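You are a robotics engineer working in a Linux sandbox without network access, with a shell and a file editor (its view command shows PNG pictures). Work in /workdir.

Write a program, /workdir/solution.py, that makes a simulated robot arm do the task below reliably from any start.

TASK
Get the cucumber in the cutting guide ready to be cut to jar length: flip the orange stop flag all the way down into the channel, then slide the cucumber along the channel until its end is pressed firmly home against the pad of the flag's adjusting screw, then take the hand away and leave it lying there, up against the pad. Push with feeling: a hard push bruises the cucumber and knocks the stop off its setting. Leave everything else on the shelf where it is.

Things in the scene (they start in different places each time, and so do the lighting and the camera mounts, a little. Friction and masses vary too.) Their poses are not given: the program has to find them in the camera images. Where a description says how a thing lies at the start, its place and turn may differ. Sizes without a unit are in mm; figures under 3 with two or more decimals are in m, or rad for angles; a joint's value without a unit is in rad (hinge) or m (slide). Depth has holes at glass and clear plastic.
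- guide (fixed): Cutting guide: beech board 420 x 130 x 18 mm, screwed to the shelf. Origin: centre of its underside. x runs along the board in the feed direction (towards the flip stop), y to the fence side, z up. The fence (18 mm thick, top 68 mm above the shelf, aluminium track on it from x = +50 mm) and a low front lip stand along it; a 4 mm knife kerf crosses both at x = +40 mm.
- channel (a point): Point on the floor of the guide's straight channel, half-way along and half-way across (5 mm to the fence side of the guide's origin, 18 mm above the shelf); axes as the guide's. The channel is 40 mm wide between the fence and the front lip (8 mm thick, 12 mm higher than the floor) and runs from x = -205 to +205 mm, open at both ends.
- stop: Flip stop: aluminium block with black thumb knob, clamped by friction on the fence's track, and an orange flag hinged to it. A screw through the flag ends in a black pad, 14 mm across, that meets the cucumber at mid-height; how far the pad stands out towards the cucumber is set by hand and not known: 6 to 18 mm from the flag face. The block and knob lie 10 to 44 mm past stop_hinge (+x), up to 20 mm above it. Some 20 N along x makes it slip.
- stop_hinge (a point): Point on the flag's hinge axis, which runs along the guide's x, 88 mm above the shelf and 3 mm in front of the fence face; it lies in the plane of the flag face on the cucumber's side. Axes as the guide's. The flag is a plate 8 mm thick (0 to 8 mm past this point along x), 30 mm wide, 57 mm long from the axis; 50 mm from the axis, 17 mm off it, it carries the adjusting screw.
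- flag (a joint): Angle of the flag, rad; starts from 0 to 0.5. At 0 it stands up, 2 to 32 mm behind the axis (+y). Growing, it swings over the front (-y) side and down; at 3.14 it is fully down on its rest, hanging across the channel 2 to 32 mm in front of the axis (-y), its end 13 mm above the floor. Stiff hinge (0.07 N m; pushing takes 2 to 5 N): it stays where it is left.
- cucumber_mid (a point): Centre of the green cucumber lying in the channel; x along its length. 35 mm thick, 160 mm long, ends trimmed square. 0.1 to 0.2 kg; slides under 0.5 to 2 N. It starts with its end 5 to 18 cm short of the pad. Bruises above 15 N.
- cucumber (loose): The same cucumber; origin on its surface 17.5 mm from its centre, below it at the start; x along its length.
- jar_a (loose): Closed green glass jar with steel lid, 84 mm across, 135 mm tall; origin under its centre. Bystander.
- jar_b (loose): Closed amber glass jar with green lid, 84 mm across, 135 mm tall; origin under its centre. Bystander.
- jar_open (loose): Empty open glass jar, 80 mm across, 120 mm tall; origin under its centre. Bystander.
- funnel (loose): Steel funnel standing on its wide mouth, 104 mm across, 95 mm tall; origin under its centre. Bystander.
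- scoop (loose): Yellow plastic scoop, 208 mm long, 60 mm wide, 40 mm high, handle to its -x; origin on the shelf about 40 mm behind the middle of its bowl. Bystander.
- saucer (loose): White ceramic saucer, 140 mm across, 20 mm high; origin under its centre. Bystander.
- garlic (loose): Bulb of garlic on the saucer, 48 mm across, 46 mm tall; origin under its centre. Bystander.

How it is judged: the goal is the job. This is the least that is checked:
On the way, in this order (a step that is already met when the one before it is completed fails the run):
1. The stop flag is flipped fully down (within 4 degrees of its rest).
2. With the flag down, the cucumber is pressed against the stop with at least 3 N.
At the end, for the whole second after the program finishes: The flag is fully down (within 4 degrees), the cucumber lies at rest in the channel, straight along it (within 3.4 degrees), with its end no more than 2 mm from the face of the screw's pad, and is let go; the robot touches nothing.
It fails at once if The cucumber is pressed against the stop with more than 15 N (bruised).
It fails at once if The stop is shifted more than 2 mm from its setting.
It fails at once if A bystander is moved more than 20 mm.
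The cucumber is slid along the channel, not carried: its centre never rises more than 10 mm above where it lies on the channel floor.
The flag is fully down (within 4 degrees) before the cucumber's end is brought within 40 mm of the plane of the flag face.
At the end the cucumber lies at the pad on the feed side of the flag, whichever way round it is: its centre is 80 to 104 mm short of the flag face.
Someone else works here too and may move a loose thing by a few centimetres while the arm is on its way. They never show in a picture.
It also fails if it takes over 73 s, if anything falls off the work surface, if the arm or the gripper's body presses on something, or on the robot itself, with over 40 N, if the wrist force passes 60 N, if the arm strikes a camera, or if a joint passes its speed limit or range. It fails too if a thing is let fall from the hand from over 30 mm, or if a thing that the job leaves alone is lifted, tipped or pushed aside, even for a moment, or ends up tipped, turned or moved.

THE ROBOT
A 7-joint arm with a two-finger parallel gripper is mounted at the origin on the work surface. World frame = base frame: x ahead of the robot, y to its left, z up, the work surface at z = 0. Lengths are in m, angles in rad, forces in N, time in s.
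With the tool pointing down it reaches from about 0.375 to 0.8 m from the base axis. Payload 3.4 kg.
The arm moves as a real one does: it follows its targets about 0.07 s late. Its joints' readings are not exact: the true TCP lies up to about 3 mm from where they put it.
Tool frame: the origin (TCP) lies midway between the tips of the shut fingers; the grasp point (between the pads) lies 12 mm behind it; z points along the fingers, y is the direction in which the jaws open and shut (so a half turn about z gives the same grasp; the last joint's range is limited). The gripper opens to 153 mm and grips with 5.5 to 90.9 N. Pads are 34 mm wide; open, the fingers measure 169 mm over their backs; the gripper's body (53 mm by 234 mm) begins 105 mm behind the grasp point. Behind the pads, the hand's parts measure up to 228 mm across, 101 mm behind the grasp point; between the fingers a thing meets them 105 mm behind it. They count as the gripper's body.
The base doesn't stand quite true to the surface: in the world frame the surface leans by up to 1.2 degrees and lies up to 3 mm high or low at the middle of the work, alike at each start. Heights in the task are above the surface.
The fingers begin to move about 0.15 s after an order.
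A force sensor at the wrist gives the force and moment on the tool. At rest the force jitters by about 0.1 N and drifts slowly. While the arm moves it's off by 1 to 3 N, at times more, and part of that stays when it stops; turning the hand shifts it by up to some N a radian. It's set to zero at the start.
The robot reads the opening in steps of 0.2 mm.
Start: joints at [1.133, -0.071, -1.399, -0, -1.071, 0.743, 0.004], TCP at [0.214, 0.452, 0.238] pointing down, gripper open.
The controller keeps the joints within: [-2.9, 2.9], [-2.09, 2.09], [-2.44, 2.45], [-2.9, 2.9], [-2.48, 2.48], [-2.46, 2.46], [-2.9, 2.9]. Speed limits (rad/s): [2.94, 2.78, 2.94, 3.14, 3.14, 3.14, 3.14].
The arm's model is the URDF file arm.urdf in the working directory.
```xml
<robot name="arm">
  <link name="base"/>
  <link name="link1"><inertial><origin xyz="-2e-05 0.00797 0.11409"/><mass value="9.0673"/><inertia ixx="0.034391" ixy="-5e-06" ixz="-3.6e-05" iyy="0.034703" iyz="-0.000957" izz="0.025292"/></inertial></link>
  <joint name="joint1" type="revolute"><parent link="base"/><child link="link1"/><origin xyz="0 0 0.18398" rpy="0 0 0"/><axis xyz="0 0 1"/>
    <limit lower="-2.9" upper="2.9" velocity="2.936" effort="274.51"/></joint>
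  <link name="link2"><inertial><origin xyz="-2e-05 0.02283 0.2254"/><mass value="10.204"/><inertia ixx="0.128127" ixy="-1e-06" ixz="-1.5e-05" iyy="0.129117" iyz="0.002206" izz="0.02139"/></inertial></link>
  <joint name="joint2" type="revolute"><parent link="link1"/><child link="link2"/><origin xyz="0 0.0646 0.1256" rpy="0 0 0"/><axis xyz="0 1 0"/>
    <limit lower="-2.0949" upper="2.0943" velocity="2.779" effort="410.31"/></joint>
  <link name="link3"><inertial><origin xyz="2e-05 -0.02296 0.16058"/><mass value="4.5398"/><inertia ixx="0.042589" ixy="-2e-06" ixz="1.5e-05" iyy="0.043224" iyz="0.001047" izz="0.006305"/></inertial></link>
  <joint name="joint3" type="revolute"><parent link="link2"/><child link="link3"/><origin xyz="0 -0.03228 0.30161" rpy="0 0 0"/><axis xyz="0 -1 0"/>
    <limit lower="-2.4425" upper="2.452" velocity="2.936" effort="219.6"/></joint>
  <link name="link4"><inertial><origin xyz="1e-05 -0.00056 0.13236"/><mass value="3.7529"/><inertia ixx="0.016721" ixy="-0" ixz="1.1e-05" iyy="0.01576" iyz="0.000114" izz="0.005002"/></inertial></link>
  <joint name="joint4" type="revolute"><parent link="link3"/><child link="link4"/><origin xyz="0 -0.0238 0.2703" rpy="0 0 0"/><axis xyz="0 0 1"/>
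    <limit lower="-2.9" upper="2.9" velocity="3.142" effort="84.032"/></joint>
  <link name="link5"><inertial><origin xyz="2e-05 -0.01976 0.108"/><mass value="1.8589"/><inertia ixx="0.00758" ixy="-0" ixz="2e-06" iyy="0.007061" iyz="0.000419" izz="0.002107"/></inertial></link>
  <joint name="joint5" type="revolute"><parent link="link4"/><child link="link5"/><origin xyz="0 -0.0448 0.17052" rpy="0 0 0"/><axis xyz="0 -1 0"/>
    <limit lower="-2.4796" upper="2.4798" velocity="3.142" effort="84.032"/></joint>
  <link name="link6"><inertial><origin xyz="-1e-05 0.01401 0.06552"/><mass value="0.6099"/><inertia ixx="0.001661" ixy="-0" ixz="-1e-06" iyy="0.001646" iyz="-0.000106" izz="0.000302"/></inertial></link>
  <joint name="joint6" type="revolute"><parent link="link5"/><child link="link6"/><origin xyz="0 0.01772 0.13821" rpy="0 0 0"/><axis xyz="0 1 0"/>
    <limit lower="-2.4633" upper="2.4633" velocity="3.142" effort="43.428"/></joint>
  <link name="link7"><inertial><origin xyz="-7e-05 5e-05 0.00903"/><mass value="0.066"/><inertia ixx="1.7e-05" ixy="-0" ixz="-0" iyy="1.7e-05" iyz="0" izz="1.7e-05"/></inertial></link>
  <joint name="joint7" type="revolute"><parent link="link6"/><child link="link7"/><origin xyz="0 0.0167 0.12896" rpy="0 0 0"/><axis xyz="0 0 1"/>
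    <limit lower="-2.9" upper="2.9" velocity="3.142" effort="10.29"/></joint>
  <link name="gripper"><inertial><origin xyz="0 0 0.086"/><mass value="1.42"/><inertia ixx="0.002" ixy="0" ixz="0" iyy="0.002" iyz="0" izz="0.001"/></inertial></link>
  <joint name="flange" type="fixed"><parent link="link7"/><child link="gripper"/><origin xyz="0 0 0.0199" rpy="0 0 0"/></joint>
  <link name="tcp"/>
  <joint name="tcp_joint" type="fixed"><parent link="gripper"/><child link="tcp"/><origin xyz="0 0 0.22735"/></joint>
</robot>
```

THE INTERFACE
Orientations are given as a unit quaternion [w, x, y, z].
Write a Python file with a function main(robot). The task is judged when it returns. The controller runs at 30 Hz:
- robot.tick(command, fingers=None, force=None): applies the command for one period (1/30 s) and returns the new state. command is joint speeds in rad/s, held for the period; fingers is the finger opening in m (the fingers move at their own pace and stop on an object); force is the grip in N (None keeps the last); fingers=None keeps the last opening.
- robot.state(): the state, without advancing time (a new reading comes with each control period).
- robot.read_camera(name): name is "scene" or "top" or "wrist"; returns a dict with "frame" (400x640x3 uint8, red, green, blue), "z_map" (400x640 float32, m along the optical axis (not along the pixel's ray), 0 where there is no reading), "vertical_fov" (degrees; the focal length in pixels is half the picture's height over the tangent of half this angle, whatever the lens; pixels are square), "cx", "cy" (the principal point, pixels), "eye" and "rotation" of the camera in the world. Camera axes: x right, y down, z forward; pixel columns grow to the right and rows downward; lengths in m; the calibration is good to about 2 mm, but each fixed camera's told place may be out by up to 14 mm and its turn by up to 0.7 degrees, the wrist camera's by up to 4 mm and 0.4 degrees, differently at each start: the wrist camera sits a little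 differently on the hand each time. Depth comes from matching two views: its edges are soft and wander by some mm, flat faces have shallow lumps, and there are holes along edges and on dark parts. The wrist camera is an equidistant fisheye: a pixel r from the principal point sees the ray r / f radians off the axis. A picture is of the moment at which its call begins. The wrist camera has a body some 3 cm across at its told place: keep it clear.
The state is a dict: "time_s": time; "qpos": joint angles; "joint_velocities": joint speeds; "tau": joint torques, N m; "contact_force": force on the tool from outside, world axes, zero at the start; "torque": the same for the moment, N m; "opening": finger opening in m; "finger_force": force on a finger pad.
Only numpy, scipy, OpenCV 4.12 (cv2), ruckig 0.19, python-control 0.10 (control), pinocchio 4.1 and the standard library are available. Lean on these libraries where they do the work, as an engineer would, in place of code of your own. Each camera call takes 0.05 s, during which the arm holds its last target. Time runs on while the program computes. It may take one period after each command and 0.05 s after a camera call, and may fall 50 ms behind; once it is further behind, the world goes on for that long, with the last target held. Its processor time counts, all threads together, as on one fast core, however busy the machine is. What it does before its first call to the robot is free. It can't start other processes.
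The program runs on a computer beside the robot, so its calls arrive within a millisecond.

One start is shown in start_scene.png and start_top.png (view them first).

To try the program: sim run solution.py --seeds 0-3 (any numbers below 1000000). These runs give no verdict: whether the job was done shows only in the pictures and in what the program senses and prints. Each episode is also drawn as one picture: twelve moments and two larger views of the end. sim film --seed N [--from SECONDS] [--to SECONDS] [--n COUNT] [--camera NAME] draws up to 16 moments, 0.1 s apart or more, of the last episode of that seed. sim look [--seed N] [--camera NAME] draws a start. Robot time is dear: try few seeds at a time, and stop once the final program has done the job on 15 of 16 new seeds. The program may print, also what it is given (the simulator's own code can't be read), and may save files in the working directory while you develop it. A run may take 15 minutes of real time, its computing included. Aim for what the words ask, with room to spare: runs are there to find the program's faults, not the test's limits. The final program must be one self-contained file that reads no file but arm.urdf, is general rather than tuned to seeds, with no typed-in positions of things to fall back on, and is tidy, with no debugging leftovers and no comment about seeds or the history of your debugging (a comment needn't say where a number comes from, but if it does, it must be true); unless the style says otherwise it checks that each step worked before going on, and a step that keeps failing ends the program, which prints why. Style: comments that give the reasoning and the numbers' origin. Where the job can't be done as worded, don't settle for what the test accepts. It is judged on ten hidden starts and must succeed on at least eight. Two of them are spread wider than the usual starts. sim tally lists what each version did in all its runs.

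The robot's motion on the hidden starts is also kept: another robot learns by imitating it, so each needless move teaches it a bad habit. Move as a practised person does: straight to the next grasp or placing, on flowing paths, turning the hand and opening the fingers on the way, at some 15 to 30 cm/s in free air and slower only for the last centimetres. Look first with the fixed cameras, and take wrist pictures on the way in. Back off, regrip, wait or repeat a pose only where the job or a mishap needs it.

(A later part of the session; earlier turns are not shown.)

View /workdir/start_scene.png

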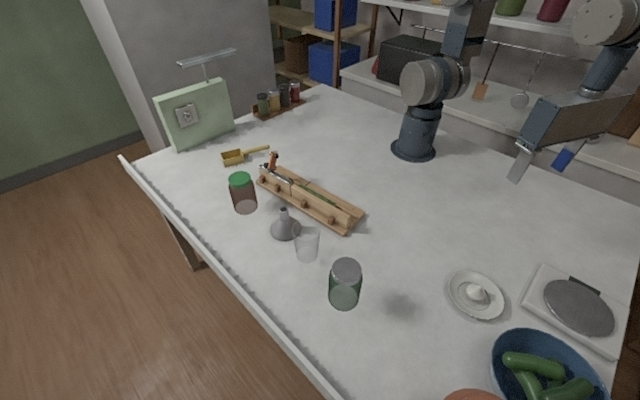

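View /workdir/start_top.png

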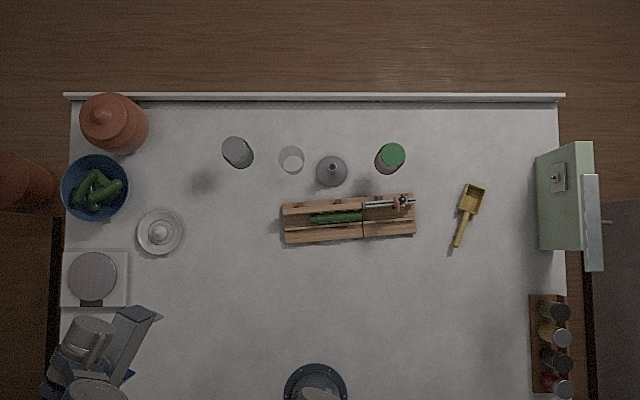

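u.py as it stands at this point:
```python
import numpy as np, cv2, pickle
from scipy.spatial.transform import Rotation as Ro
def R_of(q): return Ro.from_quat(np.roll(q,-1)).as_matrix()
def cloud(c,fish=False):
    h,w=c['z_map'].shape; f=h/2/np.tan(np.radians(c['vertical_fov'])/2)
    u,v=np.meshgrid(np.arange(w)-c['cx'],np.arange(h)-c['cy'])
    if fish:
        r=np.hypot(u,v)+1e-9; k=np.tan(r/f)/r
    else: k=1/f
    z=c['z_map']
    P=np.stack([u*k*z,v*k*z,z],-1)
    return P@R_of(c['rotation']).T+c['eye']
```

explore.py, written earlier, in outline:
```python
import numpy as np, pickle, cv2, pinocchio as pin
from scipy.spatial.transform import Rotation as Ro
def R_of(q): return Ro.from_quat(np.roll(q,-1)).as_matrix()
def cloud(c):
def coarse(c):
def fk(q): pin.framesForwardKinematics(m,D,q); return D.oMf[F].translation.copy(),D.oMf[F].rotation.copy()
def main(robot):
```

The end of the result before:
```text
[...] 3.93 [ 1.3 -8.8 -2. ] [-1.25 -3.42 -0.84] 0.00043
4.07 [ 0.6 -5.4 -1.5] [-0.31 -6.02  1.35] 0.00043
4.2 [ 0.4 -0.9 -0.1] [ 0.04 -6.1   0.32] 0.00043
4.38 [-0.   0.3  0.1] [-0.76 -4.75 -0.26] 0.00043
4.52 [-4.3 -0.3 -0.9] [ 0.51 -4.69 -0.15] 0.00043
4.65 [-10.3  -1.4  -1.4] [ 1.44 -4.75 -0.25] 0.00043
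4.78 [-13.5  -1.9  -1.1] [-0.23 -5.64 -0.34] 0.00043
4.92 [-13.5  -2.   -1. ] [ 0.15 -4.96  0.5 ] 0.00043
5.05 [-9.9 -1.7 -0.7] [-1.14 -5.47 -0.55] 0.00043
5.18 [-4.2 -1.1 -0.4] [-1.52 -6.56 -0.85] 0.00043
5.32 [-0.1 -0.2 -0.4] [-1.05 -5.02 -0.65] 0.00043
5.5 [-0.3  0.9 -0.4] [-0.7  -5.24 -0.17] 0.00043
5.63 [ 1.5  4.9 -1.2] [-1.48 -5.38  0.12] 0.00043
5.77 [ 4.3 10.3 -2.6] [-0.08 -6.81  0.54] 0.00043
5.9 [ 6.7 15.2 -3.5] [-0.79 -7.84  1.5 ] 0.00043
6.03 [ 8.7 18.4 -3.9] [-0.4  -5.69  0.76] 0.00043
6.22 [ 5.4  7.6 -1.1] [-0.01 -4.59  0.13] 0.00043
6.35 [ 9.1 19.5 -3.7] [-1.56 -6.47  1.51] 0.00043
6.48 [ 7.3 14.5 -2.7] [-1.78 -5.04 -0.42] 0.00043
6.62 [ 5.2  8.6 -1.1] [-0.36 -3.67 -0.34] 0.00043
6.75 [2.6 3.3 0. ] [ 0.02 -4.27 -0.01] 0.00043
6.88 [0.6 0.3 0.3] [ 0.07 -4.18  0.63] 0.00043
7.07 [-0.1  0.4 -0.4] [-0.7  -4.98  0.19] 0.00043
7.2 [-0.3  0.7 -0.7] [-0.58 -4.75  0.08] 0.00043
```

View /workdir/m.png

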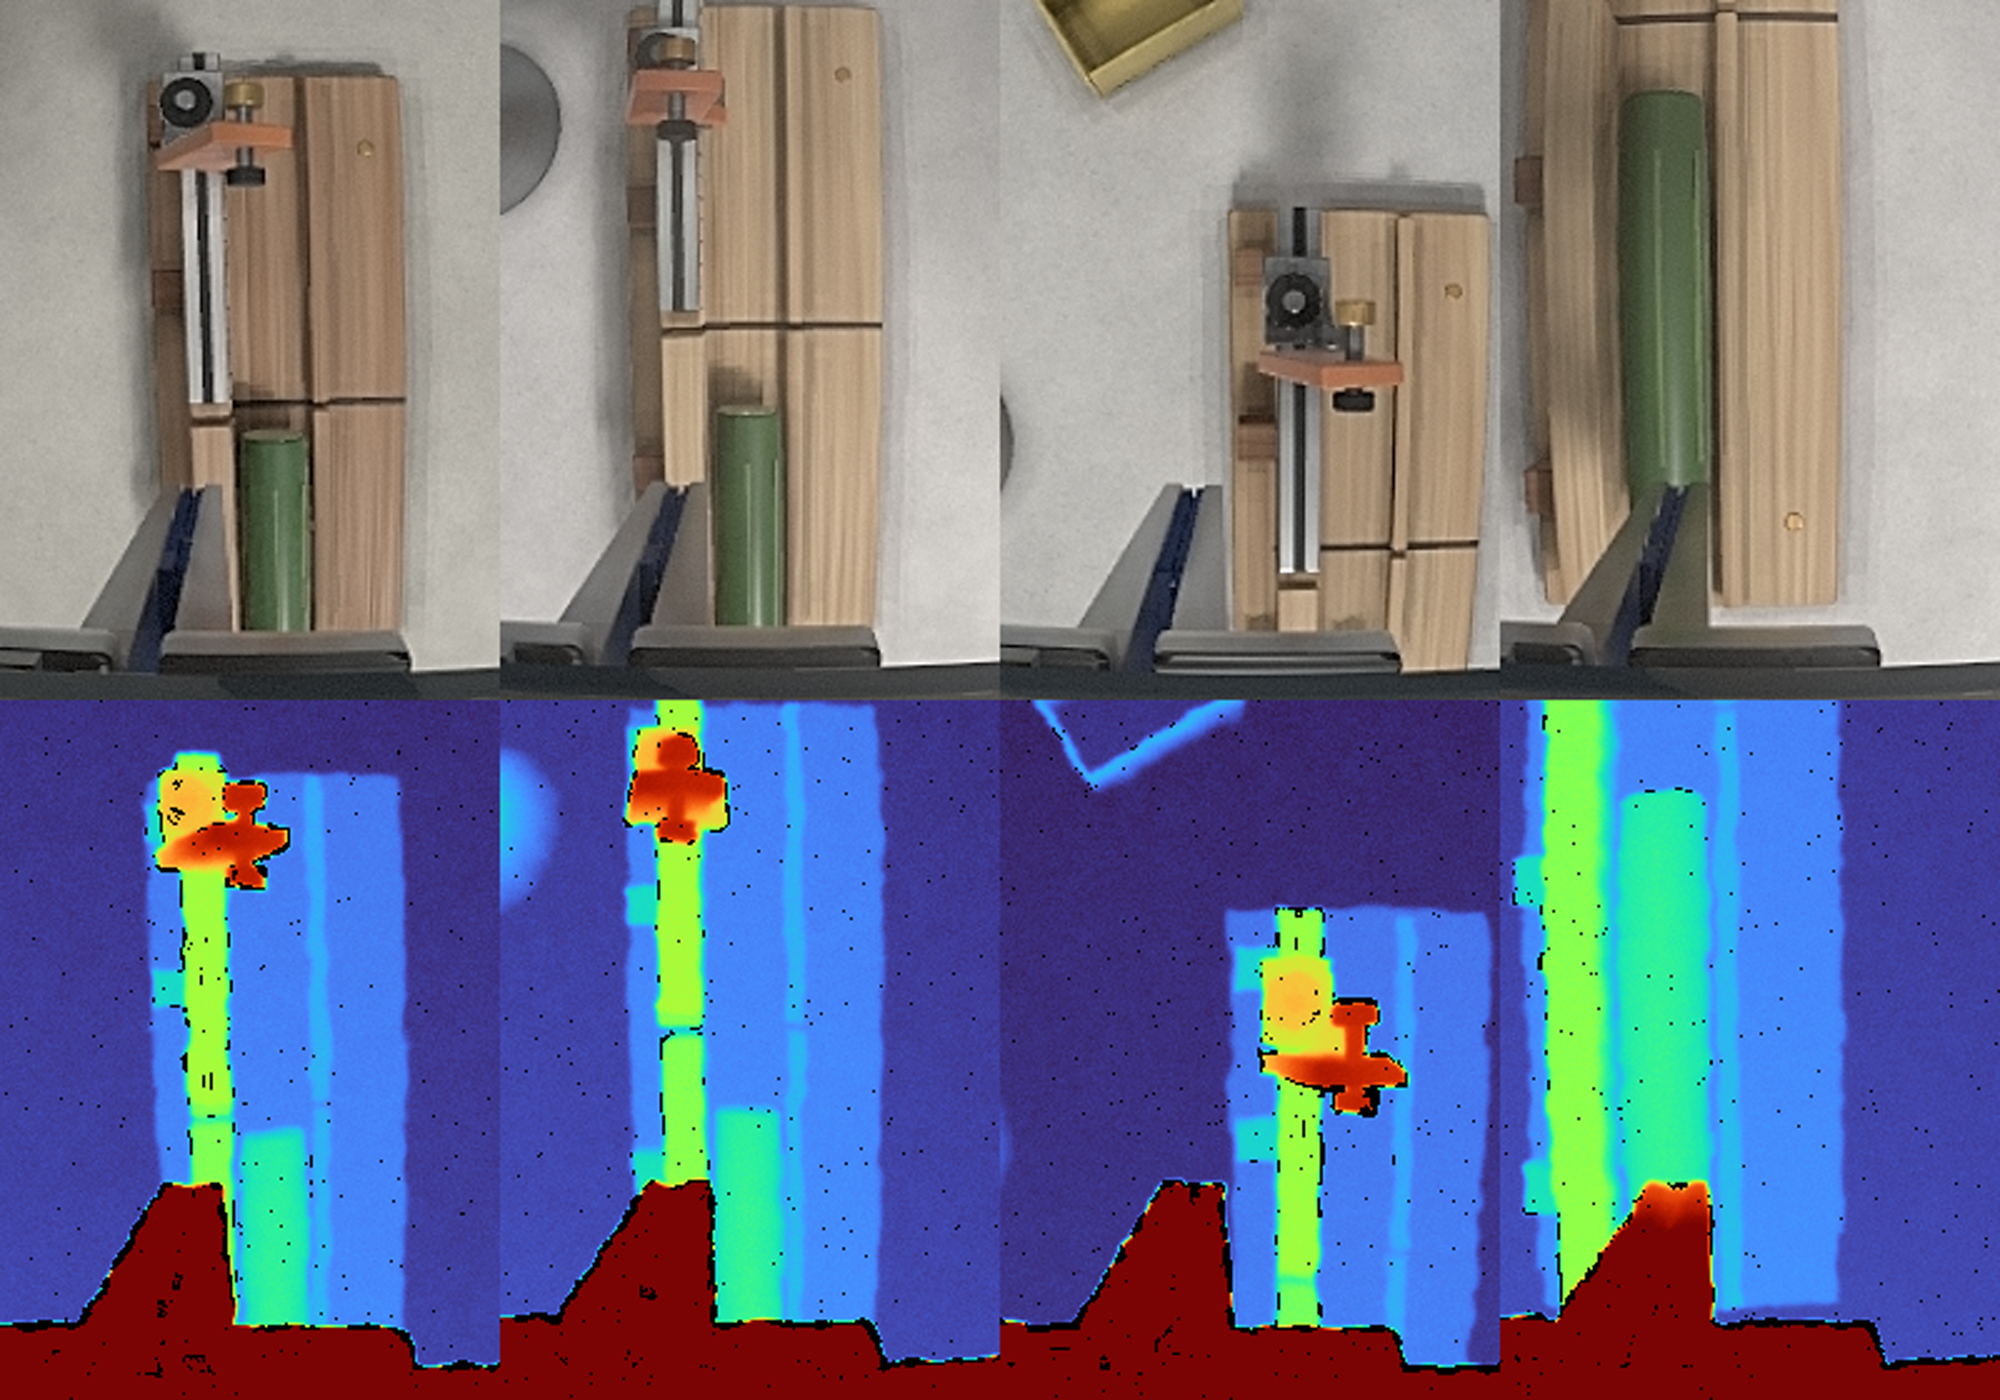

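```bash
cd /workdir; cat > p1.py <<'E'
from u import *
import explore as E, matplotlib.pyplot as plt
fig,ax=plt.subplots(3,5,figsize=(25,15))
for s in range(3):
    d=pickle.load(open(f'd/e{s}.pkl','rb'))
    c,st=d['w'][5]; p,R=E.fk(st['qpos']); P=cloud(c,True); T=(P-p)@R*1000; col=c['frame']/255
    m=(c['z_map']>0)&(abs(T[...,1])<50)&(abs(T[...,0])<40)&(T[...,2]<15)&(T[...,2]>-130)
    ax[s,0].scatter(T[m][:,1],-T[m][:,2],c=col[m],s=3); ax[s,1].scatter(T[m][:,0],-T[m][:,2],c=col[m],s=3)
    c,st=d['w'][3];col=c['frame']/255
    G=(cloud(c,True)-d['o'])@d['R']*1000
    m=(c['z_map']>0)&(abs(G[...,1])<90)&(abs(G[...,0])<240)&(G[...,2]<165)
    ax[s,2].scatter(G[m][:,1],G[m][:,2],c=col[m],s=2)
    m&=G[...,0]>70
    ax[s,3].scatter(G[m][:,0],G[m][:,2],c=col[m],s=3)
    ax[s,4].scatter(G[m][:,0],G[m][:,1],c=col[m],s=6)
for a in ax.flat: a.set_aspect('equal'); a.grid()
plt.tight_layout();plt.savefig('m.png',dpi=80)
E
python3 p1.py
```

View /workdir/m.png

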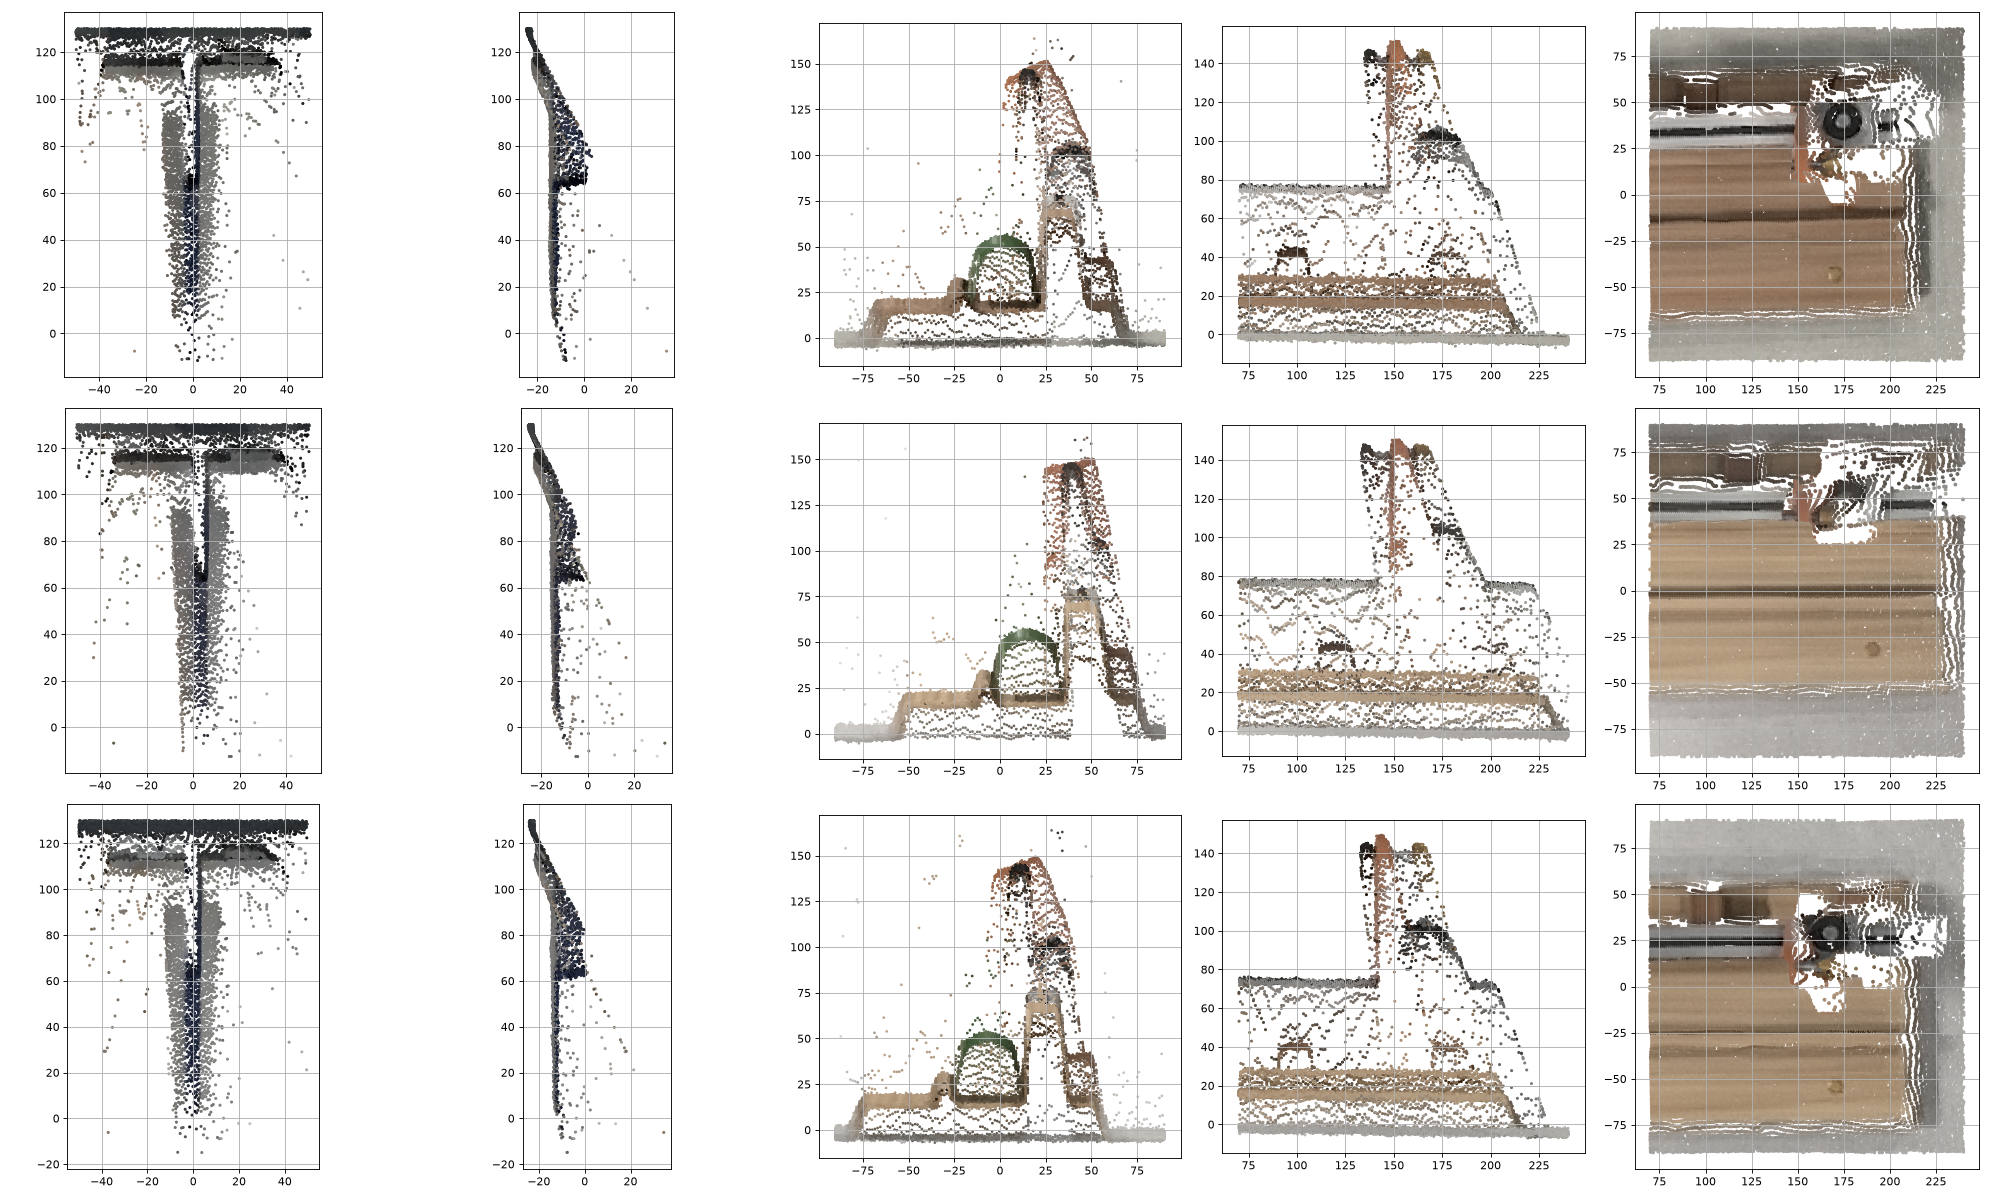

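```bash
cd /workdir; cat > solution.py <<'E'
"""Flip the stop flag of the cutting guide down and slide the cucumber up to its pad.

The shut fingers serve as one stiff finger for both steps:
  1. the top camera finds the guide roughly, and a wrist picture on the way in finds it exactly;
  2. the fingertip follows the flag's back edge round the hinge and feels for the flag's rest;
  3. it goes behind the cucumber, slides it along and presses it home under force control.

Lengths are in m, angles in rad, forces in N. Sizes are those of the task description unless a
comment says otherwise. Places are in the guide's frame (x feed, y to the fence, z up).
"""
from collections import deque, namedtuple

import cv2
import numpy as np
import pinocchio as pin
from ruckig import DurationDiscretization, InputParameter, Ruckig, Trajectory
from scipy.interpolate import CubicSpline
from scipy.optimize import least_squares
from scipy.spatial.transform import Rotation

DT = 1 / 30
X, Y, Z = np.eye(3)

# Guide, stop and cucumber.
BOARD_SIZE = np.array([0.420, 0.130])
FLOOR_Z = 0.018
CHANNEL_Y = 0.005
FENCE_MID_Y, FENCE_TOP_Z = 0.034, 0.068
TRACK_TOP_Z = 0.076                  # measured in wrist depth pictures
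HINGE_Y, HINGE_Z = 0.022, 0.088
FLAG_THICKNESS, FLAG_LENGTH = 0.008, 0.057
FLAG_NEAR_EDGE, FLAG_BACK_EDGE = 0.002, 0.032
FLAG_TOLERANCE = np.radians(4)
PAD_MIN, PAD_MAX = 0.006, 0.018
CUCUMBER_LENGTH, CUCUMBER_TOP_Z = 0.160, 0.053

# The shut fingertips: 34 mm wide pads, and 169 - 153 = 16 mm over their backs.
TIP_HALF_WIDTH, TIP_HALF_THICKNESS = 0.017, 0.008

# The hand leans towards the front of the guide. Then only the tip meets the hanging flag (the
# finger's shank would press next to the hinge, without leverage), and the far end of the gripper's
# body passes 3 cm higher over the 135 mm jars behind the fence.
LEAN = np.radians(14)
# To push, the tip also leads a little, so that it meets the cucumber's end at one known height.
PUSH_PITCH = np.radians(4)
PUSH_Z = 0.031                       # a little below the cucumber's axis, 13 mm above the floor
LEVER = 0.044                        # tip's place along the flag: good leverage, 13 mm from its end
HOP_Z = CUCUMBER_TOP_Z + 0.030       # tip's height while it passes over the cucumber

FREE_SPEED, ARC_SPEED, SLIDE_SPEED = 0.30, 0.14, 0.10
FLAG_CREEP, PAD_CREEP = 0.012, 0.006
ACCELERATION, JERK = 0.8, 6.0
TURN_RATE = 1.2                      # mean rad/s of the hand; keeps the wrist well within 3.14

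SEAT_FORCE = 6.0                     # on top of the hinge's friction
PRESS_FORCE = 7.0                    # about the geometric mean of the 3 N needed and 15 N allowed
BUMP_FORCE = 12.0
ATTEMPTS = 3


class StepFailed(Exception):
    """A step did not do what it should; the message says what was sensed."""


# ---------------------------------------------------------------------------------- perception

# frame: the guide's pose; flag_x: plane of the flag's face; flag_angle: the hinge's angle.
Guide = namedtuple("Guide", "frame flag_x flag_angle")
# Points of one picture, in the world, with their OpenCV hue (0..180), saturation and value.
Cloud = namedtuple("Cloud", "points hsv")


def to_local(frame, points):
    return (points - frame.translation) @ frame.rotation


def inside(points, low, high):
    return np.all((points > low) & (points < high), axis=-1)


def is_warm(hsv):
    """Beech and orange paint; not the yellow scoop, the green things or anything grey."""
    return ((hsv[..., 0] < 20) | (hsv[..., 0] > 172)) & (hsv[..., 1] > 60)


def is_green(hsv):
    return (hsv[..., 0] > 32) & (hsv[..., 0] < 85) & (hsv[..., 1] > 50)


def camera_pose(picture):
    rotation = Rotation.from_quat(np.roll(picture["rotation"], -1)).as_matrix()
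    return pin.SE3(rotation, np.asarray(picture["eye"], float))


def unproject(picture, rows, cols, fisheye):
    """World points of the given pixels."""
    depth = picture["z_map"]
    focal = depth.shape[0] / 2 / np.tan(np.radians(picture["vertical_fov"]) / 2)
    u, v = (cols - picture["cx"]) / focal, (rows - picture["cy"]) / focal
    if fisheye:
        off_axis = np.hypot(u, v) + 1e-9
        stretch = np.tan(off_axis) / off_axis
        u, v = u * stretch, v * stretch
    rays = np.stack([u, v, np.ones_like(u)], axis=-1)
    pose = camera_pose(picture)
    return (rays * depth[rows, cols][..., None]) @ pose.rotation.T + pose.translation


def balanced_hsv(frame, grey_pixels):
    """Colours with the light's tint taken out, using pixels of the grey shelf."""
    grey = np.median(grey_pixels, axis=0)
    return cv2.cvtColor(cv2.transform(frame, np.diag(grey.mean() / grey)), cv2.COLOR_RGB2HSV)


def fit_linear(design, values, bands):
    """Least squares that drops the samples outside each of the narrowing bands in turn."""
    coefficients = np.zeros(design.shape[1])
    for band in bands:
        keep = np.abs(values - design @ coefficients) < band
        if keep.sum() < 100:
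            raise StepFailed("too little of the guide and the shelf is in view")
        coefficients = np.linalg.lstsq(design[keep], values[keep], rcond=None)[0]
    return coefficients


def find_guide_from_above(picture):
    """The guide to about 2 cm (the fixed camera's own error): the board-sized wooden patch."""
    rows, cols = np.indices(picture["z_map"].shape)
    points = unproject(picture, rows, cols, fisheye=False)
    shelf = np.abs(points[..., 2]) < 0.025
    level = np.median(points[shelf][:, 2])
    points[..., 2] -= level
    hsv = balanced_hsv(cv2.blur(picture["frame"], (3, 3)), picture["frame"][shelf])
    wood = is_warm(hsv) & (points[..., 2] > -0.02) & (points[..., 2] < 0.10)
    # Closing bridges the kerf and the track, which would cut the board into pieces.
    patches = cv2.morphologyEx(wood.astype(np.uint8), cv2.MORPH_CLOSE, np.ones((5, 5), np.uint8))
    count, labels, stats, _ = cv2.connectedComponentsWithStats(patches)
    boxes = [cv2.minAreaRect(points[(labels == k) & wood][:, :2].astype(np.float32))
             for k in range(1, count) if stats[k, cv2.CC_STAT_AREA] > 1000]
    misfits = [np.abs(np.sort(box[1])[::-1] - BOARD_SIZE).max() for box in boxes]
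    if not boxes or min(misfits) > 0.05:
        raise StepFailed("the top camera shows no board of the guide's size")
    centre, sides, degrees = boxes[int(np.argmin(misfits))]
    yaw = np.radians(degrees + (90 if sides[0] < sides[1] else 0))
    frame = pin.SE3(pin.exp3(yaw * Z), np.array([*centre, 0.0]))

    local = to_local(frame, points.reshape(-1, 3))
    local = local[inside(local, [-0.215, -0.06, 0.058], [0.215, 0.06, 0.17])]
    flag = local[local[:, 2] > 0.11]     # only the standing flag reaches above the stop's knob
    if len(flag) < 5:
        raise StepFailed("the top camera shows no raised flag on the guide")
    flag_x = np.median(flag[:, 0])
    if np.median(local[:, 1]) < 0:       # the high points are the fence, which is on the +y side
        frame = frame * pin.SE3(pin.exp3(np.pi * Z), np.zeros(3))
        flag_x = -flag_x
    return Guide(frame, flag_x - FLAG_THICKNESS / 2, 0.0)


def wrist_cloud(picture, tool):
    """Points and colours of a wrist picture, without the hand, corrected for the camera's mount.

    The shut fingers are in every picture and their place on the hand is known. The shift that
    puts their image there takes out the error of the mount (up to 4 mm) across the fingers.
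    """
    rows, cols = np.nonzero(picture["z_map"] > 0.10)
    points = unproject(picture, rows, cols, fisheye=True)
    on_hand = to_local(tool, points)
    finger = on_hand[inside(on_hand, [-0.025, -0.02, -0.06], [-0.005, 0.02, -0.02])]
    if len(finger) < 100:
        raise StepFailed("the wrist camera does not show the shut fingers")
    shift = np.array([0.0, np.mean(np.percentile(finger[:, 1], [10, 90])), 0.0])
    points -= tool.rotation @ shift
    keep = ~inside(on_hand, [-0.04, -0.13, -0.3], [0.04, 0.13, 0.008])
    rows, cols, points = rows[keep], cols[keep], points[keep]
    shelf = np.flatnonzero(np.abs(points[:, 2]) < 0.015)[::20]
    if len(shelf) < 100:
        raise StepFailed("the wrist camera does not show the shelf")
    hsv = balanced_hsv(picture["frame"], picture["frame"][rows[shelf], cols[shelf]])
    return Cloud(points, hsv[rows, cols])


def crop(cloud, frame):
    """The part of a cloud on and close round the guide."""
    keep = inside(to_local(frame, cloud.points), [-0.30, -0.12, -0.03], [0.26, 0.10, 0.17])
    return Cloud(cloud.points[keep], cloud.hsv[keep])


def fit_frame(cloud, frame):
    """Refine the guide's pose: height and tilt from the board, side place and yaw from the fence.

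    The place along x is left alone: the flag and the cucumber are each measured along it.
    """
    local = to_local(frame, cloud.points[::4])
    board = local[is_warm(cloud.hsv[::4]) & (local[:, 2] < FLOOR_Z + 0.02)]
    slope_x, slope_y, rise = fit_linear(np.c_[board[:, :2], np.ones(len(board))],
                                        board[:, 2] - FLOOR_Z, (0.02, 0.008, 0.004, 0.002, 0.002))
    frame = frame * pin.SE3(pin.exp3(np.array([slope_y, -slope_x, 0.0])), rise * Z)

    # The fence's top is bare wood up to x = +50 mm and carries the track from there on. The
    # stretch between is left out since x is only known to 2 cm.
    local = to_local(frame, cloud.points)
    top_z = np.where(local[:, 0] > 0.05, TRACK_TOP_Z, FENCE_TOP_Z)
    top = local[(np.abs(local[:, 2] - top_z) < 0.0025) & (np.abs(local[:, 0] - 0.05) > 0.02)]
    turn, side = fit_linear(np.c_[top[:, 0], np.ones(len(top))], top[:, 1] - FENCE_MID_Y,
                            (0.035, 0.018, 0.013, 0.012))
    return frame * pin.SE3(pin.exp3(np.arctan(turn) * Z), side * Y)


def flag_axes(angle):
    """Unit vectors along the flag's length and across its width, towards its back edge."""
    return (np.array([0.0, -np.sin(angle), np.cos(angle)]),
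            np.array([0.0, np.cos(angle), np.sin(angle)]))


def plate_distance(points, flag_x, angle):
    """Signed distance of points from the surface of the flag's plate."""
    along, across = flag_axes(angle)
    offset = points - [flag_x, HINGE_Y, HINGE_Z]
    on_flag = np.c_[offset[:, 0], offset @ along, offset @ across]
    # The plate also reaches some 8 mm the other way from the axis (seen in wrist pictures).
    low = np.array([0.0, -0.008, FLAG_NEAR_EDGE])
    high = np.array([FLAG_THICKNESS, FLAG_LENGTH, FLAG_BACK_EDGE])
    beyond = np.maximum(low - on_flag, on_flag - high)
    return np.linalg.norm(np.maximum(beyond, 0), axis=1) + np.minimum(beyond.max(axis=1), 0)


def fit_guide(cloud, prior):
    """The guide's pose and the flag's place and angle, from a wrist picture."""
    cloud = crop(cloud, prior.frame)
    frame = fit_frame(cloud, prior.frame)
    local = to_local(frame, cloud.points)
    # The flag's colour is close to the beech's, so it is told apart by being where no wood is:
    # above the track, or above the lip's height in front of the fence.
    free = (local[:, 2] > TRACK_TOP_Z + 0.005) | ((local[:, 2] > 0.036) & (local[:, 1] < 0.019))
    near = inside(local, [prior.flag_x - 0.035, -0.05, 0], [prior.flag_x + 0.04, 0.062, 0.16])
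    flag = local[free & near & is_warm(cloud.hsv) & (cloud.hsv[:, 0] % 172 < 14)]
    if len(flag) < 60:
        raise StepFailed("the wrist camera does not show the flag")
    flag = flag[::len(flag) // 400 + 1]
    flag_x = np.median(flag[:, 0]) - FLAG_THICKNESS / 4
    angle = min(np.arange(0, 3.2, 0.2),
                key=lambda a: np.minimum(np.abs(plate_distance(flag, flag_x, a)), 0.006).sum())
    fit = least_squares(lambda p: plate_distance(flag, *p), [flag_x, angle], loss="cauchy",
                        f_scale=0.001, x_scale=[0.001, 0.02], max_nfev=15)
    if np.mean(np.abs(fit.fun) < 0.003) < 0.6:
        raise StepFailed("the orange thing on the guide does not fit the flag's shape")
    return Guide(frame, *fit.x)


def find_cucumber_tail(cloud, frame):
    """x of the cucumber's end that is away from the stop.

    The picture's border or the hand may hide an end; an end is really seen if the bare floor (or
    the shelf, past the channel's mouth) shows just beyond it.
    """
    local = to_local(frame, cloud.points)
    strip = np.abs(local[:, 1] - CHANNEL_Y) < 0.010
    local, green = local[strip], is_green(cloud.hsv[strip])
    back = local[green & (np.abs(local[:, 2] - CUCUMBER_TOP_Z + 0.002) < 0.007), 0]
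    if len(back) < 100:
        raise StepFailed("the wrist camera shows no cucumber in the channel")
    tail, head = np.percentile(back, [0.3, 99.7])
    bare = local[~green & (local[:, 2] < FLOOR_Z + 0.005), 0]
    if np.sum((bare < tail) & (bare > tail - 0.03)) > 30:
        return tail
    if np.sum((bare > head) & (bare < head + 0.03)) > 30:
        return head - CUCUMBER_LENGTH
    raise StepFailed("neither end of the cucumber is in view")


# -------------------------------------------------------------------------------------- motion

class Arm:
    """Moves the fingertip along smooth paths, carrying its speed from each into the next."""

    def __init__(self, robot):
        self.robot = robot
        self.model = pin.buildModelFromUrdf("arm.urdf")
        self.data = self.model.createData()
        self.tcp = self.model.getFrameId("tcp")
        self.state = robot.state()
        self.q = np.array(self.state["qpos"])        # the joint target, which the arm trails
        self.target = self.pose_at(self.q)
        self.velocity = np.zeros(3)
        self.forces = deque([np.array(self.state["contact_force"])], maxlen=30)

    def pose_at(self, q):
        pin.framesForwardKinematics(self.model, self.data, q)
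        return self.data.oMf[self.tcp].copy()

    def tip(self, frame):
        """Where the joint readings put the fingertip, in the given frame."""
        return to_local(frame, self.pose_at(np.array(self.state["qpos"])).translation)

    def force(self, periods=1):
        """The mean force on the tool over the last periods."""
        return np.mean(list(self.forces)[-periods:], axis=0)

    def look(self):
        tool = self.pose_at(np.array(self.robot.state()["qpos"]))
        return wrist_cloud(self.robot.read_camera("wrist"), tool)

    def step(self, position, rotation):
        """One control period towards a pose, with the least joint motion that reaches it."""
        q = self.q.copy()
        for _ in range(3):
            pose = self.pose_at(q)
            error = np.r_[position - pose.translation, pin.log3(rotation @ pose.rotation.T)]
            jacobian = pin.computeFrameJacobian(self.model, self.data, q, self.tcp,
                                                pin.LOCAL_WORLD_ALIGNED)
            q += jacobian.T @ np.linalg.solve(jacobian @ jacobian.T + 1e-5 * np.eye(6), error)
        speeds = (q - self.q) / DT
        if (np.any(np.abs(speeds) > 0.9 * self.model.velocityLimit)
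                or np.any(np.abs(q) > self.model.upperPositionLimit - 0.03)):
            raise StepFailed("the path leads to a joint's limit")
        self.state = self.robot.tick(speeds, fingers=0.0)
        self.forces.append(np.array(self.state["contact_force"]))
        self.velocity = (position - self.target.translation) / DT
        self.q, self.target = q, pin.SE3(rotation, position)

    def shift(self, velocity):
        self.step(self.target.translation + velocity * DT, self.target.rotation)

    def brake(self):
        for velocity in np.linspace(self.velocity, np.zeros(3), 5)[1:]:
            self.shift(velocity)

    def turn_to(self, rotation, position):
        """Rotation vector to a hand attitude, the way round that keeps the last joint in range."""
        turn = pin.log3(rotation @ self.target.rotation.T)
        here = self.target.translation
        swing = np.arctan2(position[1], position[0]) - np.arctan2(here[1], here[0])
        if abs(self.q[-1] + swing - turn[2]) > np.pi and abs(turn[2]) > np.pi / 2:
            turn *= 1 - 2 * np.pi / np.linalg.norm(turn)
        return turn

    def glide(self, frame, points, speed, end_speed=0.0, heading=None, attitude=None, guard=None):
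        """Follow a spline through points of a frame, turning the hand to attitude on the way.

        It ends at end_speed in the direction heading. guard() is asked each period; if it says
        so the move stops at once and glide returns False.
        """
        knots = np.vstack([self.target.translation] + [frame.act(np.array(p)) for p in points])
        chords = np.r_[0, np.cumsum(np.linalg.norm(np.diff(knots, axis=0), axis=1))]
        speed_now = np.linalg.norm(self.velocity)
        start = (1, self.velocity / speed_now) if speed_now > 0.01 else "natural"
        end = "natural" if heading is None else (1, frame.rotation @ unit(heading))
        spline = CubicSpline(chords, knots, bc_type=(start, end))
        samples = np.linspace(0, chords[-1], 300)
        arc = np.r_[0, np.cumsum(np.linalg.norm(np.diff(spline(samples), axis=0), axis=1))]

        rotation = self.target.rotation.copy()
        turn = np.zeros(3)
        if attitude is not None:
            turn = self.turn_to(frame.rotation @ attitude, knots[-1])
        speed = min(speed, arc[-1] * TURN_RATE / (np.linalg.norm(turn) + 1e-9))
        distances = travel_profile(arc[-1], speed_now, speed, min(end_speed, speed))
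        for k, distance in enumerate(distances, 1):
            done = k / len(distances)
            self.step(spline(np.interp(distance, arc, samples)),
                      pin.exp3(turn * done ** 2 * (3 - 2 * done)) @ rotation)
            if guard is not None and guard():
                self.velocity = np.zeros(3)
                return False
        self.velocity = unit(spline(chords[-1], 1)) * min(end_speed, speed)
        return True

    def bump_guard(self, limit):
        """A guard that trips when the force differs by over limit from what it is now."""
        before = self.force(6)
        return lambda: np.linalg.norm(self.force(2) - before) > limit

    def press(self, direction, creep, force, reach, hold):
        """Creep along direction until it resists with force more than now, and hold that.

        Returns the force that was held, or None if nothing resisted within reach.
        """
        start = self.target.translation.copy()
        for _ in range(4):               # lets the jolt of slowing down leave the force signal
            self.shift(direction * creep)
        sliding = self.force(3)
        held = []
        for _ in range(round((reach / creep + 3.0) / DT)):
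            load = (sliding - self.force()) @ direction
            held = held + [load] if load > 0.8 * force else []
            if len(held) * DT >= hold:
                return np.mean(held)
            if (self.target.translation - start) @ direction > reach:
                break
            # The speed falls in proportion as the load builds up, and reverses past the goal.
            self.shift(direction * creep * np.clip(1 - load / force, -1, 1))
        return None


def unit(vector):
    return np.asarray(vector, float) / np.linalg.norm(vector)


def travel_profile(length, start_speed, speed, end_speed):
    """Distance covered after each period of a jerk-limited move."""
    request = InputParameter(1)
    request.current_position, request.target_position = [0.0], [length]
    request.current_velocity, request.target_velocity = [start_speed], [end_speed]
    request.max_velocity, request.max_acceleration = [speed], [ACCELERATION]
    request.max_jerk = [JERK]
    request.duration_discretization = DurationDiscretization.Discrete
    profile = Trajectory(1)
    Ruckig(1, DT).calculate(request, profile)
    return [profile.at_time(k * DT)[0][0] for k in range(1, round(profile.duration / DT) + 1)]


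def hand_attitude(pitch=0.0):
    """Fingers down, their narrow side across the channel, the wrist camera on the stop's side."""
    return pin.exp3(LEAN * X) @ pin.exp3(-pitch * Y) @ np.diag([-1.0, 1.0, -1.0])


# ---------------------------------------------------------------------------------------- steps

def tip_on_flag(guide, angle, gap=0.0):
    """Where the TCP is when a corner of the fingertip is gap behind the flag's back edge."""
    along, across = flag_axes(angle)
    # The corner stands out by the tip's half thickness times |cos|; hypot rounds off the kink
    # where the contact passes from the tip's front corner to its rear one.
    corner = TIP_HALF_THICKNESS * min(1.0, np.hypot(np.cos(angle - LEAN), 0.25))
    hinge = np.array([guide.flag_x + FLAG_THICKNESS / 2, HINGE_Y, HINGE_Z])
    return hinge + LEVER * along + (FLAG_BACK_EDGE + corner + gap) * across


def approach_flag(arm, guide):
    """Fly towards the flag and measure it in passing, 5 cm above its top."""
    view = [guide.flag_x - 0.075, 0.055, 0.20]
    arm.glide(guide.frame, [view], FREE_SPEED, end_speed=0.15, heading=[1, 0.25, -0.3],
              attitude=hand_attitude())
    return fit_guide(arm.look(), guide)


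def flip_flag(arm, guide):
    """Sweep the flag round its hinge and press it on to its rest."""
    angle = np.clip(guide.flag_angle, 0, np.pi)
    behind = tip_on_flag(guide, angle, gap=0.011)
    if not arm.glide(guide.frame, [behind], 0.18, heading=[0.3, 0, -1], attitude=hand_attitude(),
                     guard=arm.bump_guard(BUMP_FORCE)):
        raise StepFailed("the finger met something on its way behind the flag")
    # The sweep stops 5 mm short of the rest, more than the measurement's error.
    sweep = [tip_on_flag(guide, a) for a in np.arange(angle + 0.15, np.pi - 0.45, 0.25)]
    if not arm.glide(guide.frame, sweep + [tip_on_flag(guide, np.pi, gap=0.005)], ARC_SPEED,
                     end_speed=FLAG_CREEP, heading=Y, guard=arm.bump_guard(20.0)):
        raise StepFailed("the flag jammed on its way down")
    if arm.press(guide.frame.rotation @ Y, FLAG_CREEP, SEAT_FORCE, reach=0.014, hold=0.1) is None:
        raise StepFailed("the flag did not come up against its rest")
    print("seat", 1000 * (arm.tip(guide.frame) - tip_on_flag(guide, np.pi)))


def leave_flag(arm, guide):
    """Back off the flag towards the cucumber; the wrist picture on the way shows both."""
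    x, y, z = arm.tip(guide.frame)
    arm.velocity = np.zeros(3)
    arm.glide(guide.frame, [[x - 0.008, y - 0.008, z + 0.012], [x - 0.10, -0.015, HOP_Z + 0.01]],
              0.22, end_speed=0.20, heading=[-1, 0.1, 0], attitude=hand_attitude(PUSH_PITCH))
    cloud = arm.look()
    seen = fit_guide(cloud, guide)
    print("down", seen.flag_angle, seen.flag_x - guide.flag_x, guide.frame.actInv(seen.frame).translation)
    return seen, find_cucumber_tail(cloud, guide.frame)


def push_cucumber(arm, guide, tail):
    frame = guide.frame
    behind = TIP_HALF_WIDTH + 0.015
    arm.glide(frame, [[tail - behind + 0.012, CHANNEL_Y, HOP_Z - 0.005]], 0.25, end_speed=0.08,
              heading=[-1, 0, -0.7])
    tail2 = find_cucumber_tail(arm.look(), frame)
    print("tail", tail, tail2)
    tail = tail2
    if not arm.glide(frame, [[tail - behind, CHANNEL_Y, PUSH_Z]], 0.12, heading=[0.3, 0, -1],
                     guard=arm.bump_guard(6.0)):
        raise StepFailed("the finger met something on its way behind the cucumber")
    earliest = guide.flag_x - PAD_MAX - CUCUMBER_LENGTH - TIP_HALF_WIDTH
    if not arm.glide(frame, [[earliest - 0.004, CHANNEL_Y, PUSH_Z]], SLIDE_SPEED,
                     end_speed=PAD_CREEP, guard=arm.bump_guard(8.0)):
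        raise StepFailed("the cucumber jammed")
    held = arm.press(frame.rotation @ X, PAD_CREEP, PRESS_FORCE, reach=0.028, hold=0.4)
    x, y, z = arm.tip(frame)
    print("held", held, "pad", guide.flag_x - x - CUCUMBER_LENGTH - TIP_HALF_WIDTH)
    arm.velocity = np.zeros(3)
    arm.glide(frame, [[x - 0.010, y, z + 0.004], [x - 0.025, y - 0.015, 0.12]], 0.2)
    print("tail end", find_cucumber_tail(arm.look(), frame) - x, guide.flag_x - x)


def main(robot):
    arm = Arm(robot)
    try:
        guide = find_guide_from_above(robot.read_camera("top"))
        guide = approach_flag(arm, guide)
        print(guide.flag_x, guide.flag_angle)
        flip_flag(arm, guide)
        seen, tail = leave_flag(arm, guide)
        push_cucumber(arm, guide, tail)
    except StepFailed as failure:
        print("Stopped:", failure)
    arm.brake()
E
cat > harness.txt <<'E'


_main = main
def main(robot):
    import pickle
    rec = {'ticks': [], 'pics': []}
    class W:
        def state(s): return robot.state()
        def tick(s, c, fingers=None, force=None):
            st = robot.tick(c, fingers=fingers, force=force); rec['ticks'].append((np.array(c), st)); return st
        def read_camera(s, n):
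            st = robot.state(); p = robot.read_camera(n); rec['pics'].append((n, p, st)); return p
    try: _main(W())
    finally:
        name = 'd/r_%d.pkl' % (abs(rec['pics'][0][1]['eye'][0] * 1e6))
        print('REC', name); pickle.dump(rec, open(name, 'wb'))
E
cat > run.sh <<'E'
cat solution.py harness.txt > dev.py; sim run dev.py --seeds $1 | tee last.txt
awk '/^seed [0-9]+:/{s=$2; sub(":","",s)} /REC/{system("mv " $2 " d/run" s ".pkl")}' last.txt
E
cat > t1.py <<'E'
import pickle,time,numpy as np, solution as S, pinocchio as pin, explore as E
np.set_printoptions(precision=4,suppress=True)
for s in range(6):
    d=pickle.load(open(f'd/s{s}.pkl','rb'));t=time.time();g=S.find_guide_from_above(d['top']);print(g.frame.translation,pin.log3(g.frame.rotation),g.flag_x,time.time()-t)
for s in range(3):
    d=pickle.load(open(f'd/e{s}.pkl','rb'));g=S.find_guide_from_above(d['top'])
    for c,st in d['w'][1:]:
        p,R=E.fk(st['qpos']);t=time.time()
        cl=S.wrist_cloud(c,pin.SE3(R,p));t1=time.time()
        try:
            h=S.fit_guide(cl,g);t2=time.time(); r=g.frame.actInv(h.frame)
            print(s,S.to_local(g.frame,h.frame.act(np.array([h.flag_x,.022,.088])))*1000,pin.log3(r.rotation),round(h.flag_angle,3),round(t1-t,3),round(t2-t1,3),end=' ');fr=h.frame
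        except S.StepFailed as e: print(e,end=' ')
        try: print(S.find_cucumber_tail(cl,fr))
        except S.StepFailed as e: print(e)
E
OMP_NUM_THREADS=1 python3 t1.py
```

```text
[ 0.4281 -0.0089  0.    ] [ 0.      0.     -1.8212] 0.1491508326489995 0.7276628017425537
[0.5317 0.0179 0.    ] [ 0.    -0.    -1.346] 0.1319139917812605 0.22883081436157227
[ 0.4868 -0.1032  0.    ] [ 0.      0.     -1.7746] 0.1412960551030357 0.10750842094421387
[ 0.5434 -0.0852  0.    ] [ 0.     -0.     -1.5475] 0.12150700965958111 0.09240841865539551
[0.6052 0.0996 0.    ] [ 0.      0.     -1.7913] 0.1485809056575243 0.09178447723388672
[ 0.4973 -0.0086  0.    ] [ 0.      0.     -1.6869] 0.11996461367744603 0.09030675888061523
0 [147.3901  21.4234  86.2113] [0.0062 0.0163 0.0193] 0.439 0.147 0.065 -0.13467548816254454
0 [148.2777  22.5055  86.3319] [0.0069 0.0161 0.0261] 0.458 0.152 0.064 -0.13395524097877548
0 [147.88    22.5653  86.3428] [0.0065 0.0151 0.0268] 0.455 0.122 0.061 -0.1337749906889148
0 [148.1761  22.8053  86.436 ] [0.0081 0.0161 0.0394] 0.477 0.101 0.058 -0.13247386023405688
0 [148.5543  21.9208  86.5869] [0.0077 0.0152 0.0255] 0.451 0.139 0.072 the wrist camera shows no cucumber in the channel
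0 [147.7603  18.7716  88.0122] [0.0089 0.0145 0.0118] 0.416 0.1 0.058 the wrist camera shows no cucumber in the channel
0 [147.6683  20.8287  87.1076] [0.0082 0.0152 0.0208] 0.417 0.091 0.055 -0.1333585015424467
the wrist camera does not show the flag -0.13041000787114598
the wrist camera does not show the flag -0.13108862676075558
1 [146.7141  31.2944  87.7169] [0.0072 0.0152 0.0095] 0.187 0.083 0.051 -0.14190758453890548
1 [147.7855  31.1348  87.8118] [0.0082 0.0153 0.0124] 0.185 0.114 0.054 -0.14130792899897898
1 [148.3526  31.6455  87.9191] [0.0086 0.0143 0.0134] 0.197 0.086 0.055 -0.14105171120002574
1 [148.9685  30.9336  87.8834] [0.0075 0.015  0.0333] 0.198 0.083 0.043 -0.1401868474412083
1 [149.1866  30.9338  88.0607] [0.009  0.0141 0.0131] 0.193 0.077 0.046 -0.13853132373277188
1 [147.6687  28.2835  88.9793] [0.0095 0.0134 0.0078] 0.167 0.075 0.046 the wrist camera shows no cucumber in the channel
1 [147.8347  29.9521  88.2537] [0.009  0.014  0.0135] 0.178 0.087 0.045 -0.1404242161787187
the wrist camera does not show the flag -0.14271331578435514
the wrist camera does not show the flag -0.14243444133191493
2 [138.7633  11.9613  84.7379] [-0.0012  0.0126  0.0063] 0.367 0.072 0.039 -0.1908700881632478
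2 [138.9764  12.9208  84.7684] [-0.0013  0.0129  0.0096] 0.37 0.071 0.045 -0.1909391641943181
2 [140.3253  13.8247  84.7588] [-0.0011  0.0132  0.0253] 0.38 0.068 0.04 -0.1905071551480274
2 [140.2343  12.6883  84.9233] [-0.0012  0.0123  0.008 ] 0.356 0.065 0.037 -0.1889794765076173
2 [140.0144  12.5158  85.037 ] [-0.0001  0.0125  0.0062] 0.363 0.066 0.038 the wrist camera shows no cucumber in the channel
2 [139.0584  10.4586  85.5481] [0.0011 0.0133 0.0104] 0.323 0.066 0.041 the wrist camera shows no cucumber in the channel
2 [138.7965  11.1463  84.9538] [0.0008 0.0128 0.0001] 0.324 0.066 0.045 the wrist camera shows no cucumber in the channel
the wrist camera does not show the flag -0.19214358972684745
the wrist camera does not show the flag -0.1922450626208812
```

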